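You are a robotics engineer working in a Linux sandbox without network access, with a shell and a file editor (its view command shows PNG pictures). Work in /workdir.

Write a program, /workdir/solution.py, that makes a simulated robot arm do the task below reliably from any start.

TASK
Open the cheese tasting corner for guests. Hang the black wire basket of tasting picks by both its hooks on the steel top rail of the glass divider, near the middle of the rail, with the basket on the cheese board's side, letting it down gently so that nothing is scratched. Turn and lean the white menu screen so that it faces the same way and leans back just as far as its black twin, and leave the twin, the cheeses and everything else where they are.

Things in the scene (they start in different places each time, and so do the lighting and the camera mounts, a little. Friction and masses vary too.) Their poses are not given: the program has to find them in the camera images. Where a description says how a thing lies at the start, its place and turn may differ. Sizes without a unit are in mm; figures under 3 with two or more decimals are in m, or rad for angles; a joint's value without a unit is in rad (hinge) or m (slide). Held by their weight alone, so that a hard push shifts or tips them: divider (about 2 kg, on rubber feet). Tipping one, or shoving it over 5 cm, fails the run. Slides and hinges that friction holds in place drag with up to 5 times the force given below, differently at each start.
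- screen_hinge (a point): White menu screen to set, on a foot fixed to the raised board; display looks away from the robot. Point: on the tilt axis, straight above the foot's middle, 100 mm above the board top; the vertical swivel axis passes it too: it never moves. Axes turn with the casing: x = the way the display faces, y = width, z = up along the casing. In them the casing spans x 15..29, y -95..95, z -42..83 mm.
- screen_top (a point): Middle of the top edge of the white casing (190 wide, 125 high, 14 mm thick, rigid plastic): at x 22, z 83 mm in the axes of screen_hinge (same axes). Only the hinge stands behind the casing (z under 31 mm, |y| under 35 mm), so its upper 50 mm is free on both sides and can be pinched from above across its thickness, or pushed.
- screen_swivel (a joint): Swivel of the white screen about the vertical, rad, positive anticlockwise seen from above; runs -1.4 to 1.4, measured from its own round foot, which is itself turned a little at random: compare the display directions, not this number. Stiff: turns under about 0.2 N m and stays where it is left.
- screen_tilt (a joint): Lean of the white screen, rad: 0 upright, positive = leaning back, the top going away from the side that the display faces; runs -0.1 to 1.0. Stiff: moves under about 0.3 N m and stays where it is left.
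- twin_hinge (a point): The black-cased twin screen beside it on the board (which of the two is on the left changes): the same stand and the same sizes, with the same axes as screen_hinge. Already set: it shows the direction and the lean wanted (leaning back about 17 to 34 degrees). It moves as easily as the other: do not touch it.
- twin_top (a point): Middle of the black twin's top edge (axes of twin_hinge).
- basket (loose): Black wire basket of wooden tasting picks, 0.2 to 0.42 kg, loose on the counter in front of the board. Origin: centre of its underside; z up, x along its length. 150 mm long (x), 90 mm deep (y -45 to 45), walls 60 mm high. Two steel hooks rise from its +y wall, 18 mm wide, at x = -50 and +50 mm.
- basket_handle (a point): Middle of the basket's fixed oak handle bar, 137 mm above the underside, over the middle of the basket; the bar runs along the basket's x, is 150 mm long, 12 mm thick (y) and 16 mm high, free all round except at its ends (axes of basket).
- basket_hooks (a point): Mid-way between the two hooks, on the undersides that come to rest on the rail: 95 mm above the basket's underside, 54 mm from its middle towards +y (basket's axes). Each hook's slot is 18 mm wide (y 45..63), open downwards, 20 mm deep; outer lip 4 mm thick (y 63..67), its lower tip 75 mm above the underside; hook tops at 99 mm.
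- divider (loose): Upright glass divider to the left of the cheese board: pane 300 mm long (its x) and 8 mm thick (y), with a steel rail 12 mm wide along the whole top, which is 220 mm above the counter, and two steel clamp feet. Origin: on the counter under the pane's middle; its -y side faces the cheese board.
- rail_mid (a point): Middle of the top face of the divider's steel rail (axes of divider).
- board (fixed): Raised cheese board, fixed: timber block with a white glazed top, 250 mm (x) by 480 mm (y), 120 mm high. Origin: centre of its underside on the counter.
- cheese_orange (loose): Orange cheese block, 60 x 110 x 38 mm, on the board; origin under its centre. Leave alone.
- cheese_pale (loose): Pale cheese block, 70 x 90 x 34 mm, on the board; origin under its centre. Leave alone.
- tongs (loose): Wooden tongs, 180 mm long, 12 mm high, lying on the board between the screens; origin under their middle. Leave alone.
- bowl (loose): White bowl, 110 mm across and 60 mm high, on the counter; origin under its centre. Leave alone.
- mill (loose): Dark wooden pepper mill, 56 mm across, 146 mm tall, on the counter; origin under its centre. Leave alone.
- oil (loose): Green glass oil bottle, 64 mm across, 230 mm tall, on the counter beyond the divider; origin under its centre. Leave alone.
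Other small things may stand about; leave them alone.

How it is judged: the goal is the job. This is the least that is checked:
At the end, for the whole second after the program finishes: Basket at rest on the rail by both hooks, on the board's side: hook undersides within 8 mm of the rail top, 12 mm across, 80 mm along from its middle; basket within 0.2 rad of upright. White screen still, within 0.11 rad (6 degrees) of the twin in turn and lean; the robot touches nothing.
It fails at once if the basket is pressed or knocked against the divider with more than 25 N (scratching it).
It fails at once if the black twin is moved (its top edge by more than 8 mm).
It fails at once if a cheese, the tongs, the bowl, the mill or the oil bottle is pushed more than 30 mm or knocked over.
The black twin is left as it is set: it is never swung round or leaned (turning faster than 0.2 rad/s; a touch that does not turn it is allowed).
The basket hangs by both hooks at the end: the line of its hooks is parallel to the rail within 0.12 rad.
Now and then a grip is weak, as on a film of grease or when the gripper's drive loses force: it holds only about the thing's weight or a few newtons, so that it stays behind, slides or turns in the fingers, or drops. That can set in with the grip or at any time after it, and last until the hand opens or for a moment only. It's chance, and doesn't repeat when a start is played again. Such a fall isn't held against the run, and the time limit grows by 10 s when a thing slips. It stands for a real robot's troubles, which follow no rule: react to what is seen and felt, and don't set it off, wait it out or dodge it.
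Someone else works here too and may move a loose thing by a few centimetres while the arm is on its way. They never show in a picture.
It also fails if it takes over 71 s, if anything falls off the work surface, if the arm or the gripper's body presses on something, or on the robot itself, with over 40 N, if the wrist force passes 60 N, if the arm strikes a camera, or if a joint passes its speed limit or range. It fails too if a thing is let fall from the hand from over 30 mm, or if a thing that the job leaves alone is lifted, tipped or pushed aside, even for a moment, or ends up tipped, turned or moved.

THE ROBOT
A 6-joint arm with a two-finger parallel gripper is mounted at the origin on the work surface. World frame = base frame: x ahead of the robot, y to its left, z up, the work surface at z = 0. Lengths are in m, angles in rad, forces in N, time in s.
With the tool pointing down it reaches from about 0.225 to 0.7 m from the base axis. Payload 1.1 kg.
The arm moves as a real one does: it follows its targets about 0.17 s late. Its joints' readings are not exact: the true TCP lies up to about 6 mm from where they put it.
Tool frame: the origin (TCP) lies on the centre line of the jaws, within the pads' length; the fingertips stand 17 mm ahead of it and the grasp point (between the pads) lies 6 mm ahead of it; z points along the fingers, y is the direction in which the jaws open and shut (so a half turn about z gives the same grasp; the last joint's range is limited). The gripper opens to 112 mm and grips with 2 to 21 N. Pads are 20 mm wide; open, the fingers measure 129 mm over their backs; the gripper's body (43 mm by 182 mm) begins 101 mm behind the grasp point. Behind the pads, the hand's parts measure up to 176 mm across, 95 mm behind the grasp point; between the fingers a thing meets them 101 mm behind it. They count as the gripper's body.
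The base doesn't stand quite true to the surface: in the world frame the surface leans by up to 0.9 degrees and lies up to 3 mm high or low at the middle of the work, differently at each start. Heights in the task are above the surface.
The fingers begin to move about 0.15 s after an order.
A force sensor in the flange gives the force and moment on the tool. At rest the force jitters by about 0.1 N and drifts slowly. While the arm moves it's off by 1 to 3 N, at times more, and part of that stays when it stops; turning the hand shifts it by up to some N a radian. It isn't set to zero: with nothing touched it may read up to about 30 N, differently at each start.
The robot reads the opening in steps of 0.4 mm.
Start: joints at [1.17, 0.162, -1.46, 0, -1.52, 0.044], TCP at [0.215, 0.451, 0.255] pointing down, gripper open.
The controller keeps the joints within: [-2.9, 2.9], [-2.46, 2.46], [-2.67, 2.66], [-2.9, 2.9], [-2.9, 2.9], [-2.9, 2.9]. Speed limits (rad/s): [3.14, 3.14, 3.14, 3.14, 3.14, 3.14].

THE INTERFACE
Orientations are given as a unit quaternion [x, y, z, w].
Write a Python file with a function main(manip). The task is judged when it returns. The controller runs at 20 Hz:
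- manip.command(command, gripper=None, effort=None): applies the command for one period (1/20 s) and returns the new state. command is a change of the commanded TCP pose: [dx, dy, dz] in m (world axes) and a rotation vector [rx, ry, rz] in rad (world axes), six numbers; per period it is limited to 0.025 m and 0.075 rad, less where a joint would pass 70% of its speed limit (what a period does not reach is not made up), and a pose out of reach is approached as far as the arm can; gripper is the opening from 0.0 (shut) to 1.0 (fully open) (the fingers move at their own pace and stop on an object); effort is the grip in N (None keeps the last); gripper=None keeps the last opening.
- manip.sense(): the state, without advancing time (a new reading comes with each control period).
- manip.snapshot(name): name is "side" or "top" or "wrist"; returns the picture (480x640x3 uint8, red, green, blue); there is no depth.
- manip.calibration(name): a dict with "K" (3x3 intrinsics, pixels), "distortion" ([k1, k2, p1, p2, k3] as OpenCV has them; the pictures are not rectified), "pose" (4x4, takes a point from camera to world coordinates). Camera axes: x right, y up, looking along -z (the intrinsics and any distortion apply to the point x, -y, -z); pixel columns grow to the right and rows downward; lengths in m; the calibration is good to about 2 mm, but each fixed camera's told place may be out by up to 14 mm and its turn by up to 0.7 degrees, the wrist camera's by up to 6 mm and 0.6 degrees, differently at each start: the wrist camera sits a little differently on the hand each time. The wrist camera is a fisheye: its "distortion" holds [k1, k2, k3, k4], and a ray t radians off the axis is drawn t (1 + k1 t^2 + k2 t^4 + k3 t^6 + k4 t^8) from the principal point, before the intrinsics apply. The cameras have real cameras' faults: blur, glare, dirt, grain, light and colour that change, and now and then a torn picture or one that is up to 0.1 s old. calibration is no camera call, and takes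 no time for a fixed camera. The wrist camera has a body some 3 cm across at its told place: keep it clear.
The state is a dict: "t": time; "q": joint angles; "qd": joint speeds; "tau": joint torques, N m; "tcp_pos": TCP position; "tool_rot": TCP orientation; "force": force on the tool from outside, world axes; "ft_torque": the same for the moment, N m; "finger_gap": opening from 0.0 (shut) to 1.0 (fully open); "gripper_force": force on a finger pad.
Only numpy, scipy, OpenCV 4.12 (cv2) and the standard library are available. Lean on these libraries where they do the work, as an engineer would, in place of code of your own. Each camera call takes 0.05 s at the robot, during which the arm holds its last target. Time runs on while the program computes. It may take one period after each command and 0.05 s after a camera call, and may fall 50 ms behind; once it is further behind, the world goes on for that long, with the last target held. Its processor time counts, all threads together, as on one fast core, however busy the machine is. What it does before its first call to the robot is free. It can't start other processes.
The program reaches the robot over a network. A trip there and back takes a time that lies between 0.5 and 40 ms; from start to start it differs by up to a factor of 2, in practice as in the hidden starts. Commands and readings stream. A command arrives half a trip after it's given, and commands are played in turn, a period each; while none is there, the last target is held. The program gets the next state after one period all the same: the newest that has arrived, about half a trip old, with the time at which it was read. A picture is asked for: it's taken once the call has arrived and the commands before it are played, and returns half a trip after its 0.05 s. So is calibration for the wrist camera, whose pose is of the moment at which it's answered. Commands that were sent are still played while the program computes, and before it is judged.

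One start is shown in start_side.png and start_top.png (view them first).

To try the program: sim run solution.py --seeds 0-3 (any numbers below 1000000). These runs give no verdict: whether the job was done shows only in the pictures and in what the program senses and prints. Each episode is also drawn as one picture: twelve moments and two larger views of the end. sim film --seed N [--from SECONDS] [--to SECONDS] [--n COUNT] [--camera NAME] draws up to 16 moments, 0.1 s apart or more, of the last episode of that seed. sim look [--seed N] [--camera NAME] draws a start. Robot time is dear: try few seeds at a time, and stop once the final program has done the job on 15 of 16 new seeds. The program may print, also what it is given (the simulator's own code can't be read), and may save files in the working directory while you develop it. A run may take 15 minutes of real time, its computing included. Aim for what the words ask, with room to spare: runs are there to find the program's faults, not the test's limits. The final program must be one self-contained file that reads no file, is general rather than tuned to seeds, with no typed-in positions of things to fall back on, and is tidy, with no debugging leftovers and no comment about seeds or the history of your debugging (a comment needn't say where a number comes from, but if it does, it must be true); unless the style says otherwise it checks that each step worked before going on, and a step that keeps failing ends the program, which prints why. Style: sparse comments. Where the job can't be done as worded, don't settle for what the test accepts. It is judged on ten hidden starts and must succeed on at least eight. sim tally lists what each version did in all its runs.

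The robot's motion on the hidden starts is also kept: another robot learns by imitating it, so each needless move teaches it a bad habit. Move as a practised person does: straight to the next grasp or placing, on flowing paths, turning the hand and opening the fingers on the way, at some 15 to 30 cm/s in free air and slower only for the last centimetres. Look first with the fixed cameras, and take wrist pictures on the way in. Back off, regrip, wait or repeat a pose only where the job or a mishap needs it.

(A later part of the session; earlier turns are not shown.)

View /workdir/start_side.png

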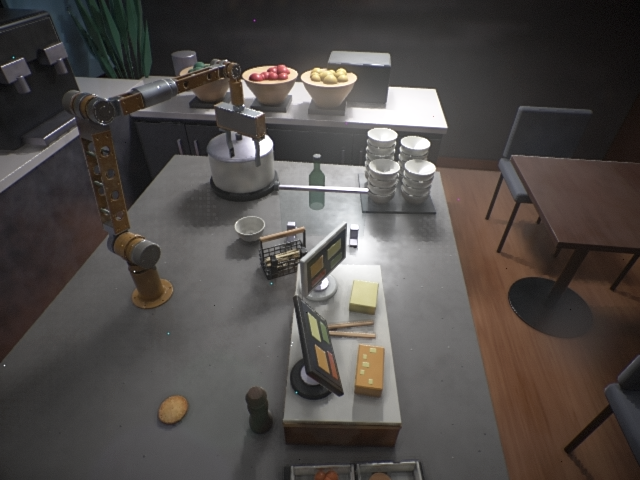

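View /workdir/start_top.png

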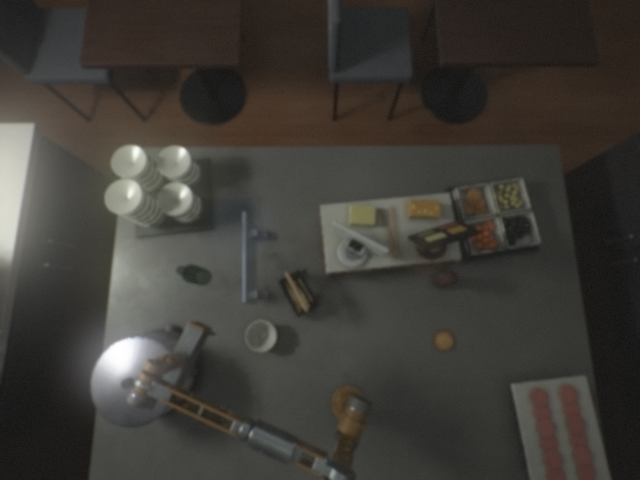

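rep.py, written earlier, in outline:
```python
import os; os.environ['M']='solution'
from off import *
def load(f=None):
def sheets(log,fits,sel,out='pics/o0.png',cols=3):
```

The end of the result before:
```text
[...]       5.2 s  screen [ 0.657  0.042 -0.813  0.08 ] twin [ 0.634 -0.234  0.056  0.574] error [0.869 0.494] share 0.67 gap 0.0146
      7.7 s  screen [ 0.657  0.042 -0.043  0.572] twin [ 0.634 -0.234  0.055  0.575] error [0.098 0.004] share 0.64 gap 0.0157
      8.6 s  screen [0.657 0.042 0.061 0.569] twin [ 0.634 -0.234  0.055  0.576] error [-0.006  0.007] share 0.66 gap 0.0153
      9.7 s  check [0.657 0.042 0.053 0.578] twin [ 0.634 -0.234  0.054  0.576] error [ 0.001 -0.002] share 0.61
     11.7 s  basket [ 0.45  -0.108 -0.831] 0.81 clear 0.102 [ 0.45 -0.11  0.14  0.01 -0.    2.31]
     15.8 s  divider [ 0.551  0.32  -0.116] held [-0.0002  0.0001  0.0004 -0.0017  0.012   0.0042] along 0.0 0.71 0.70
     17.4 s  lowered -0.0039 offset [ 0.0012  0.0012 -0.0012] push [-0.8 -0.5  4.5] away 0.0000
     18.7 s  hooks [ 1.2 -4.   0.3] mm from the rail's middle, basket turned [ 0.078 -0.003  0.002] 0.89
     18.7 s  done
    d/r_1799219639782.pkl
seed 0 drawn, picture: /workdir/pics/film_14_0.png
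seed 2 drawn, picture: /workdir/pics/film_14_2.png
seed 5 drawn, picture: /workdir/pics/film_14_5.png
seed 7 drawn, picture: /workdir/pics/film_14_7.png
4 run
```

```bash
cd /workdir; python3 rep.py 13 21 d/r_1799219637593.pkl; cp pics/o0.png pics/o1.png;  python3 rep.py 15 21 d/r_1799219641693.pkl; python3 -c "
from rep import *
l,f=load('d/r_1799219637593.pkl'); trace(l,16.6,19.1);print();l,f=load('d/r_1799219641693.pkl'); trace(l,17.7,19.6)"
```

View /workdir/pics/o1.png

View /workdir/pics/o0.png

```text
16.61 [537.9 305.9 300.9] F [ -8.5  -5.5 -11.5] M [-0.22  0.34 -0.05] gap 11.8 gf 21.0
16.66 [539.8 308.3 300.5] F [ -8.4  -5.7 -11.3] M [-0.17  0.28 -0.04] gap 11.8 gf 21.0
16.71 [542.1 311.2 300.1] F [ -7.6  -4.5 -11.5] M [-0.15  0.21 -0.03] gap 11.8 gf 21.0
16.76 [543.9 314.  299.8] F [ -7.8  -4.8 -11.9] M [-0.16  0.23 -0.04] gap 11.8 gf 21.0
16.81 [545.  316.6 299.5] F [ -7.4  -4.9 -11.5] M [-0.12  0.13 -0.04] gap 11.8 gf 21.0
16.86 [545.  318.6 299.1] F [ -7.3  -5.4 -11. ] M [-0.15  0.21 -0.04] gap 11.8 gf 21.0
16.91 [544.4 320.5 298.6] F [ -7.1  -6.2 -11.6] M [-0.2   0.2  -0.04] gap 11.8 gf 21.0
16.96 [543.8 322.6 298. ] F [ -9.   -6.7 -11.6] M [-0.29  0.4  -0.03] gap 11.8 gf 21.0
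17.01 [543.9 325.3 297.4] F [ -7.6  -6.6 -10.8] M [-0.2   0.21 -0.04] gap 11.8 gf 21.0
17.06 [543.7 326.2 296.9] F [ -7.8  -5.9 -10.6] M [-0.48  0.25 -0.05] gap 11.8 gf 21.0
17.11 [544.4 326.  296.3] F [ -8.8  -6.  -10.5] M [-0.41  0.45 -0.03] gap 11.8 gf 21.0
17.16 [545.9 325.8 296.1] F [ -8.6  -6.2 -11.2] M [-0.46  0.35  0.02] gap 11.8 gf 21.0
17.21 [547.4 325.1 295.5] F [ -8.2  -5.7 -10.9] M [-0.33  0.36  0.  ] gap 11.8 gf 21.0
17.26 [548.2 325.  293.6] F [ -6.9  -6.8 -11.4] M [-0.44  0.09 -0.01] gap 11.8 gf 21.0
17.31 [547.6 325.3 291.5] F [ -9.3  -6.7 -10.6] M [-0.44  0.37  0.02] gap 11.8 gf 21.0
17.36 [547.5 325.4 289. ] F [ -8.4  -6.7 -11.4] M [-0.42  0.3   0.02] gap 11.8 gf 21.0
17.41 [547.4 325.5 286.6] F [ -7.6  -7.1 -11.5] M [-0.48  0.28  0.03] gap 11.8 gf 21.0
17.46 [547.3 325.6 284.4] F [ -8.5  -7.1 -11.4] M [-0.46  0.3   0.02] gap 11.8 gf 21.0
17.51 [547.1 325.8 282.2] F [ -7.8  -7.5 -12. ] M [-0.5   0.29  0.02] gap 11.8 gf 21.0
17.56 [546.9 325.9 280.5] F [ -8.7  -6.6 -12.4] M [-0.5   0.3   0.03] gap 11.8 gf 21.0
17.61 [546.7 326.  279.1] F [ -8.6  -5.8 -11.6] M [-0.5   0.29  0.02] gap 11.8 gf 21.0
17.66 [546.6 326.  277.9] F [ -8.8  -6.9 -11.1] M [-0.53  0.34  0.03] gap 11.8 gf 21.0
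17.71 [546.5 326.  276.6] F [ -8.6  -6.4 -10.7] M [-0.54  0.32  0.04] gap 11.8 gf 21.0
17.76 [546.4 326.1 275.3] F [ -8.7  -6.3 -10.6] M [-0.56  0.32  0.04] gap 11.8 gf 21.0
17.81 [546.3 326.1 274. ] F [ -8.1  -6.5 -10.8] M [-0.58  0.32  0.05] gap 11.8 gf 21.0
17.86 [546.3 326.1 272.6] F [ -7.8  -6.3 -11.5] M [-0.57  0.33  0.03] gap 11.8 gf 21.0
17.91 [546.3 326.2 271.2] F [ -7.7  -7.  -11.3] M [-0.59  0.29  0.05] gap 11.8 gf 21.0
17.96 [546.2 326.2 270.1] F [ -7.8  -7.1 -10.3] M [-0.6   0.3   0.05] gap 11.8 gf 21.0
18.01 [546.2 326.2 269.1] F [ -7.6  -7.1 -10.2] M [-0.61  0.3   0.04] gap 11.8 gf 21.0
18.06 [546.2 326.2 268.3] F [ -7.5  -6.8 -10.5] M [-0.58  0.3   0.05] gap 11.8 gf 21.0
18.11 [546.3 326.2 267.5] F [ -7.8  -6.9 -10.7] M [-0.59  0.31  0.04] gap 11.8 gf 21.0
18.16 [546.3 326.2 266.7] F [ -7.8  -6.8 -11.1] M [-0.57  0.31  0.06] gap 11.8 gf 21.0
18.21 [546.3 326.3 265.9] F [ -9.1  -7.1 -11.4] M [-0.57  0.34  0.05] gap 11.8 gf 21.0
18.26 [546.3 326.3 265.1] F [ -8.5  -7.5 -10.7] M [-0.6   0.35  0.06] gap 11.8 gf 21.0
18.31 [546.3 326.3 264.2] F [ -7.9  -8.1 -10.7] M [-0.61  0.29  0.06] gap 11.8 gf 21.0
18.36 [546.4 326.2 263.9] F [-7.9 -8.4 -9.4] M [-0.61  0.37  0.08] gap 11.8 gf 21.0
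18.41 [546.4 326.2 263.9] F [-7.8 -8.8 -8.6] M [-0.71  0.37  0.08] gap 11.8 gf 21.0
18.46 [546.4 326.2 263.7] F [-8.1 -9.2 -7.2] M [-0.75  0.46  0.09] gap 11.8 gf 21.0
18.51 [546.5 326.2 263.7] F [-8.3 -9.3 -5.9] M [-0.81  0.49  0.11] gap 11.8 gf 21.0
18.56 [546.5 326.1 263.6] F [-8.6 -9.7 -5.1] M [-0.86  0.52  0.12] gap 11.8 gf 21.0
18.61 [546.4 326.1 263.6] F [ -8.2 -10.   -5.4] M [-0.88  0.46  0.13] gap 11.8 gf 21.0
18.66 [546.4 326.2 263.6] F [-7.7 -9.6 -6. ] M [-0.89  0.46  0.12] gap 11.8 gf 21.0
18.71 [546.4 326.2 263.6] F [-7.9 -9.6 -5.4] M [-0.89  0.46  0.11] gap 11.8 gf 21.0
18.76 [546.6 326.3 263.6] F [-7.5 -8.8 -6.8] M [-0.8   0.23 -0.04] gap 12.6 gf 1.6
18.81 [546.4 327.9 263.5] F [-6.4 -5.5 -7. ] M [-0.31  0.1  -0.04] gap 16.5 gf 0.4
18.86 [545.6 329.7 263.2] F [-6.9 -5.8 -7.5] M [-0.21  0.2  -0.02] gap 22.4 gf 0.0
18.91 [544.5 329.9 263. ] F [-6.6 -6.5 -8.1] M [-0.25  0.21 -0.02] gap 28.7 gf 0.2
18.96 [544.2 329.9 263. ] F [-6.7 -6.2 -7.9] M [-0.22  0.18 -0.03] gap 35.4 gf 0.2
19.01 [543.7 329.8 263.1] F [-7.9 -5.7 -8. ] M [-0.14  0.24 -0.04] gap 42.1 gf 0.0
19.06 [542.8 329.5 263.6] F [-7.4 -6.1 -8.2] M [-0.18  0.23 -0.04] gap 47.2 gf 0.0

17.70 [546.  329.1 293.7] F [-1.2  1.1 -8.9] M [-0.08 -0.1   0.01] gap 11.8 gf 21.0
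17.75 [545.7 331.2 293.1] F [-2.1  1.5 -9.6] M [-0.16 -0.    0.03] gap 11.8 gf 21.0
17.80 [545.1 333.3 292.5] F [-2.4  0.7 -8.1] M [-0.13 -0.03  0.04] gap 11.8 gf 21.0
17.85 [544.4 335.5 291.8] F [-2.4  0.5 -8.1] M [-0.19  0.09  0.02] gap 11.8 gf 21.0
17.90 [544.5 338.3 291.2] F [-2.3  1.2 -8.4] M [-0.13 -0.02  0.03] gap 11.8 gf 21.0
17.95 [544.3 340.5 290.7] F [-1.9  0.4 -8.1] M [-0.45 -0.21  0.03] gap 11.8 gf 21.0
18.00 [544.  340.7 290.2] F [-2.1 -0.2 -7.8] M [-0.58  0.08  0.01] gap 11.8 gf 21.0
18.05 [544.8 340.6 289.6] F [-2.5 -0.5 -7.9] M [-0.64  0.14  0.07] gap 11.8 gf 21.0
18.10 [546.6 340.  289.2] F [-2.3 -0.  -8.8] M [-0.44  0.1   0.13] gap 11.8 gf 21.0
18.15 [548.1 340.1 288.5] F [-0.9  0.5 -8.1] M [-0.43 -0.19  0.09] gap 11.8 gf 21.0
18.20 [547.8 340.2 286.7] F [-2.1 -0.2 -6.9] M [-0.49  0.04  0.09] gap 11.8 gf 21.0
18.25 [547.7 340.3 284.2] F [-1.7  0.3 -7.4] M [-0.52 -0.04  0.12] gap 11.8 gf 21.0
18.30 [547.5 340.4 281.9] F [-2.5  0.3 -7.8] M [-0.57 -0.    0.13] gap 11.8 gf 21.0
18.35 [547.4 340.5 279.6] F [-1.4 -0.5 -7.6] M [-0.6  -0.    0.14] gap 11.8 gf 21.0
18.40 [547.2 340.6 277.3] F [-2.1 -0.9 -8.1] M [-0.63 -0.01  0.13] gap 11.8 gf 21.0
18.45 [547.1 340.6 275.1] F [-1.8 -0.8 -7.6] M [-0.67 -0.02  0.16] gap 11.8 gf 21.0
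18.50 [546.9 340.7 273.5] F [-1.8  0.1 -8.2] M [-0.72  0.    0.14] gap 11.8 gf 21.0
18.55 [546.7 340.8 272.1] F [-2.2 -0.5 -8.8] M [-0.78 -0.01  0.17] gap 11.8 gf 21.0
18.60 [546.6 340.8 270.8] F [-1.9 -1.1 -8.2] M [-0.81 -0.01  0.17] gap 11.8 gf 21.0
18.65 [546.5 340.8 269.6] F [-1.4 -2.1 -7.3] M [-0.86 -0.    0.18] gap 11.8 gf 21.0
18.70 [546.4 340.9 268.3] F [-1.9 -2.3 -6.9] M [-0.9   0.    0.22] gap 11.8 gf 21.1
18.75 [546.4 340.9 266.9] F [-2.  -1.7 -7.8] M [-0.96 -0.01  0.21] gap 11.8 gf 21.1
18.80 [546.3 340.9 265.5] F [-1.5 -1.6 -6.9] M [-1.   -0.01  0.21] gap 11.8 gf 21.1
18.85 [546.2 340.9 264.2] F [-1.2 -2.  -7.4] M [-1.01  0.01  0.21] gap 11.8 gf 21.1
18.90 [546.2 341.  263.1] F [-2.  -1.9 -7.6] M [-1.04 -0.01  0.23] gap 11.8 gf 21.1
18.95 [546.1 341.  262.2] F [-1.9 -1.8 -7.5] M [-1.08 -0.01  0.22] gap 11.8 gf 21.1
19.00 [546.1 340.9 261.5] F [-2.6 -2.8 -6.6] M [-1.1   0.05  0.25] gap 11.8 gf 21.1
19.05 [546.1 340.9 261.5] F [-2.8 -3.1 -5.7] M [-1.16  0.09  0.25] gap 11.8 gf 21.1
19.10 [546.1 340.9 261.4] F [-3.4 -3.1 -4.5] M [-1.16  0.19  0.26] gap 11.8 gf 21.1
19.15 [546.1 340.9 261.3] F [-3.3 -3.4 -3.5] M [-1.21  0.25  0.26] gap 11.8 gf 21.1
19.20 [546.1 340.9 261.3] F [-3.4 -3.3 -3.4] M [-1.2   0.25  0.3 ] gap 11.8 gf 21.1
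19.25 [546.1 340.9 261.3] F [-3.1 -3.1 -3.9] M [-1.2   0.23  0.27] gap 11.8 gf 21.1
19.30 [546.1 340.9 261.3] F [-2.6 -3.  -4.2] M [-1.19  0.18  0.27] gap 11.8 gf 21.1
19.35 [546.1 340.9 261.3] F [-2.7 -3.3 -4.3] M [-1.18  0.18  0.26] gap 11.8 gf 21.1
19.40 [546.2 341.2 261.4] F [-2.8 -2.9 -4.1] M [-0.9   0.15  0.05] gap 13.0 gf 2.0
19.45 [546.1 342.8 261.1] F [-1.3  0.4 -6.4] M [-0.5  -0.06  0.03] gap 17.3 gf 1.0
19.50 [545.6 345.2 260.6] F [-2.   1.6 -6.4] M [-0.15 -0.05  0.06] gap 23.2 gf 0.3
19.55 [545.2 346.5 260.6] F [-2.5  1.1 -6.6] M [-0.14 -0.06  0.07] gap 29.9 gf 0.1
19.60 [544.2 347.1 260.5] F [-2.3  1.1 -6.1] M [-0.15 -0.05  0.04] gap 36.2 gf 0.2
```

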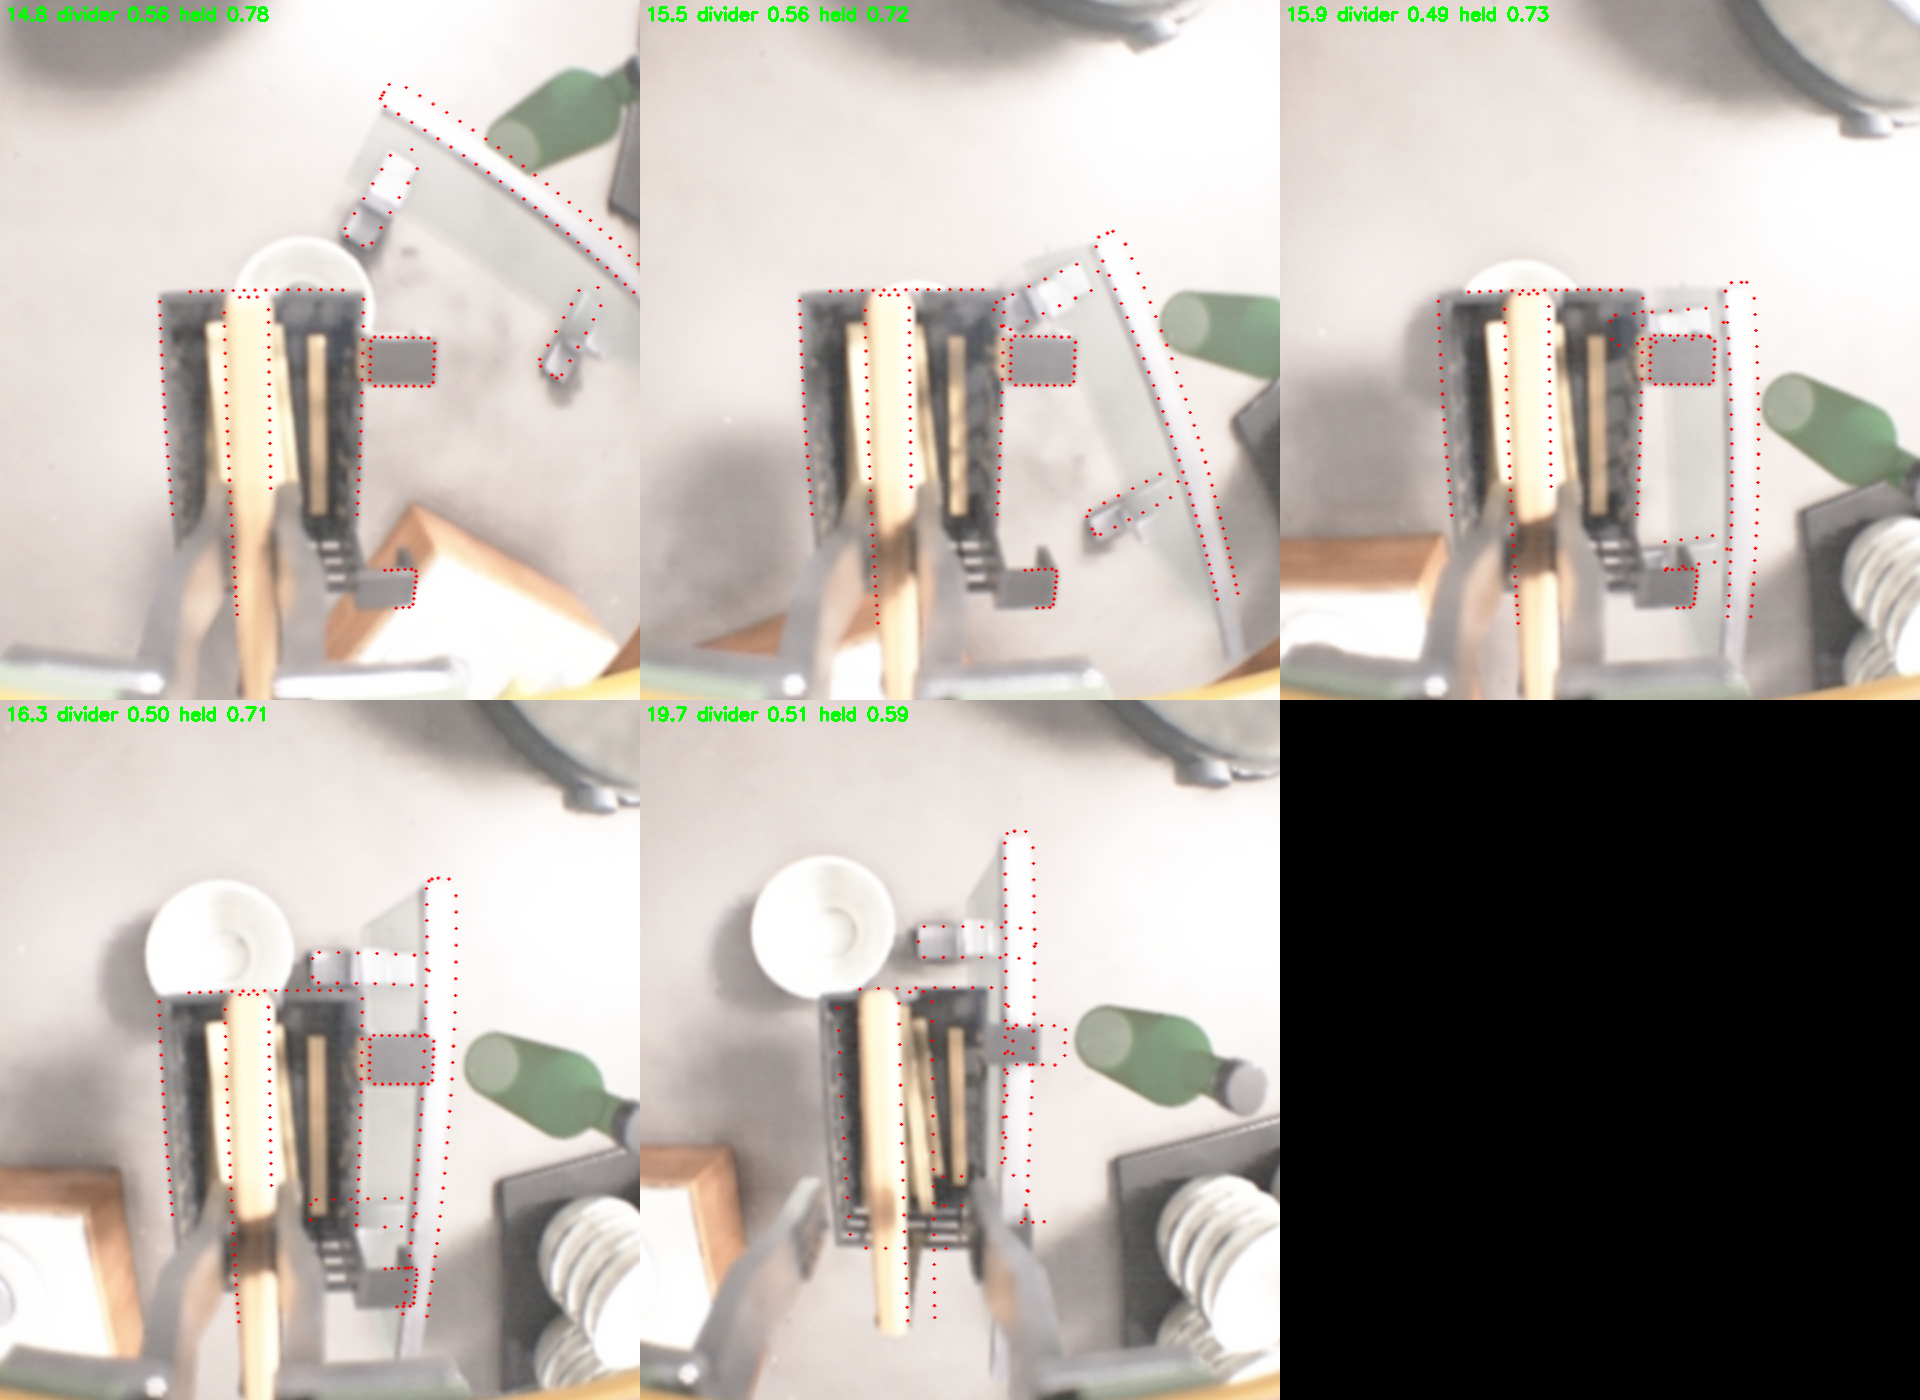

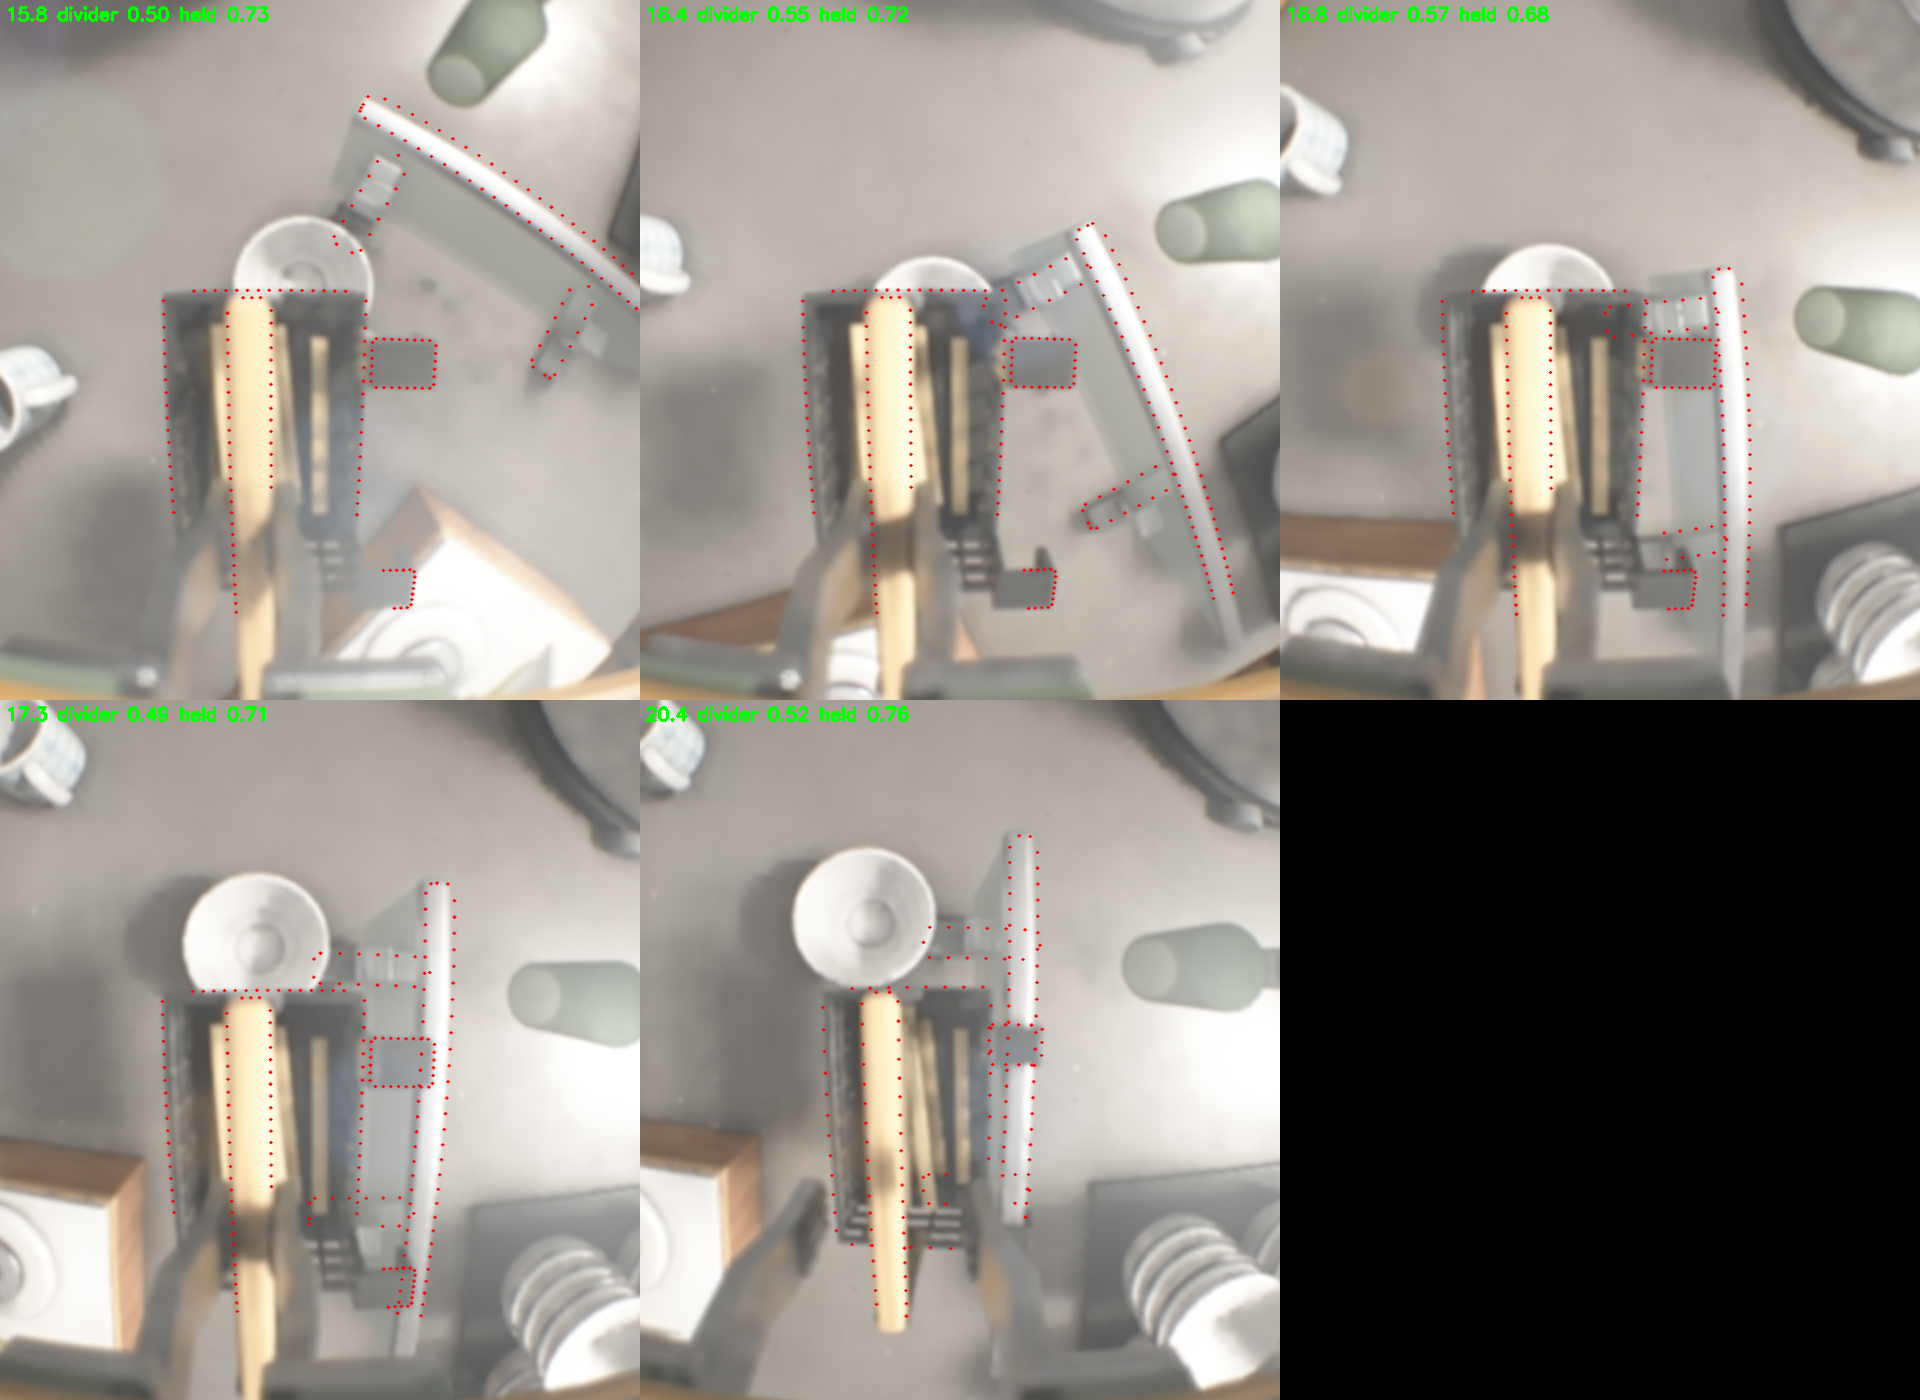

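```bash
cd /workdir; cat > prof.py <<'E'
from rep import *
# strips across the rail, unrolled on the plane y=-6 (near side face), from close wrist views
out=[]
for f in sorted(glob.glob('d/r_*'))[1:]:
    log,fits=load(f); cal={a[0]:r for n,a,r in log if n=='calibration'}
    seen={}
    for k,name,vs,share,x,hold,known,mounts in fits:
        if name=='divider' and vs[0][0]=='wrist':
            i=max(j for j in range(k) if log[j][0]=='snapshot' and log[j][1][0]=='wrist'); seen[i]=(vs[0],x,mounts)
    row=[]
    for i,((vn,hand,gap),x,mounts) in list(seen.items())[:5]:
        sc=Scene(mounts); sc.x=x; v=View(vn,log[i][2],cal[vn],hand,gap); v.image=log[i][2].astype(np.float32)
        T=sc.pose('divider'); C=sc.pose('wrist',hand); e=apply(np.linalg.inv(T),C[:3,3])
        r=unit(np.array([0,e[1],e[2]-.22])); n=np.cross(r,X)
        a,b=np.meshgrid(np.linspace(-.025,.025,380),np.linspace(-.17,-.02,400))
        P=apply(T,b[...,None]*X+a[...,None]*n+.22*Z)
        im=cv2.remap(v.image,v.project(C,P).astype(np.float32),None,cv2.INTER_CUBIC)[...,::-1]
        lo,hi=np.percentile(im,[1,99.5]); im=np.clip((im-lo)/(hi-lo)*230+20,0,255).astype(np.uint8).copy()
        for (y,z),c in (((6,0),(0,0,255)),((-6,0),(0,255,0)),((-6,-12),(255,0,0)),((-6,-20),(255,0,255))):
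            u=int((np.array([0,y,z])@n+25)/50*380); cv2.line(im,(u,250),(u,330),c,1)
        cv2.putText(im,'%.0f'%np.degrees(np.arctan2(-r[1],r[2])),(5,20),0,.7,(0,255,255),2); row.append(im)
    out.append(np.hstack(row))
cv2.imwrite('pics/o0.png',np.vstack(out))
E
python3 prof.py
```

View /workdir/pics/o0.png

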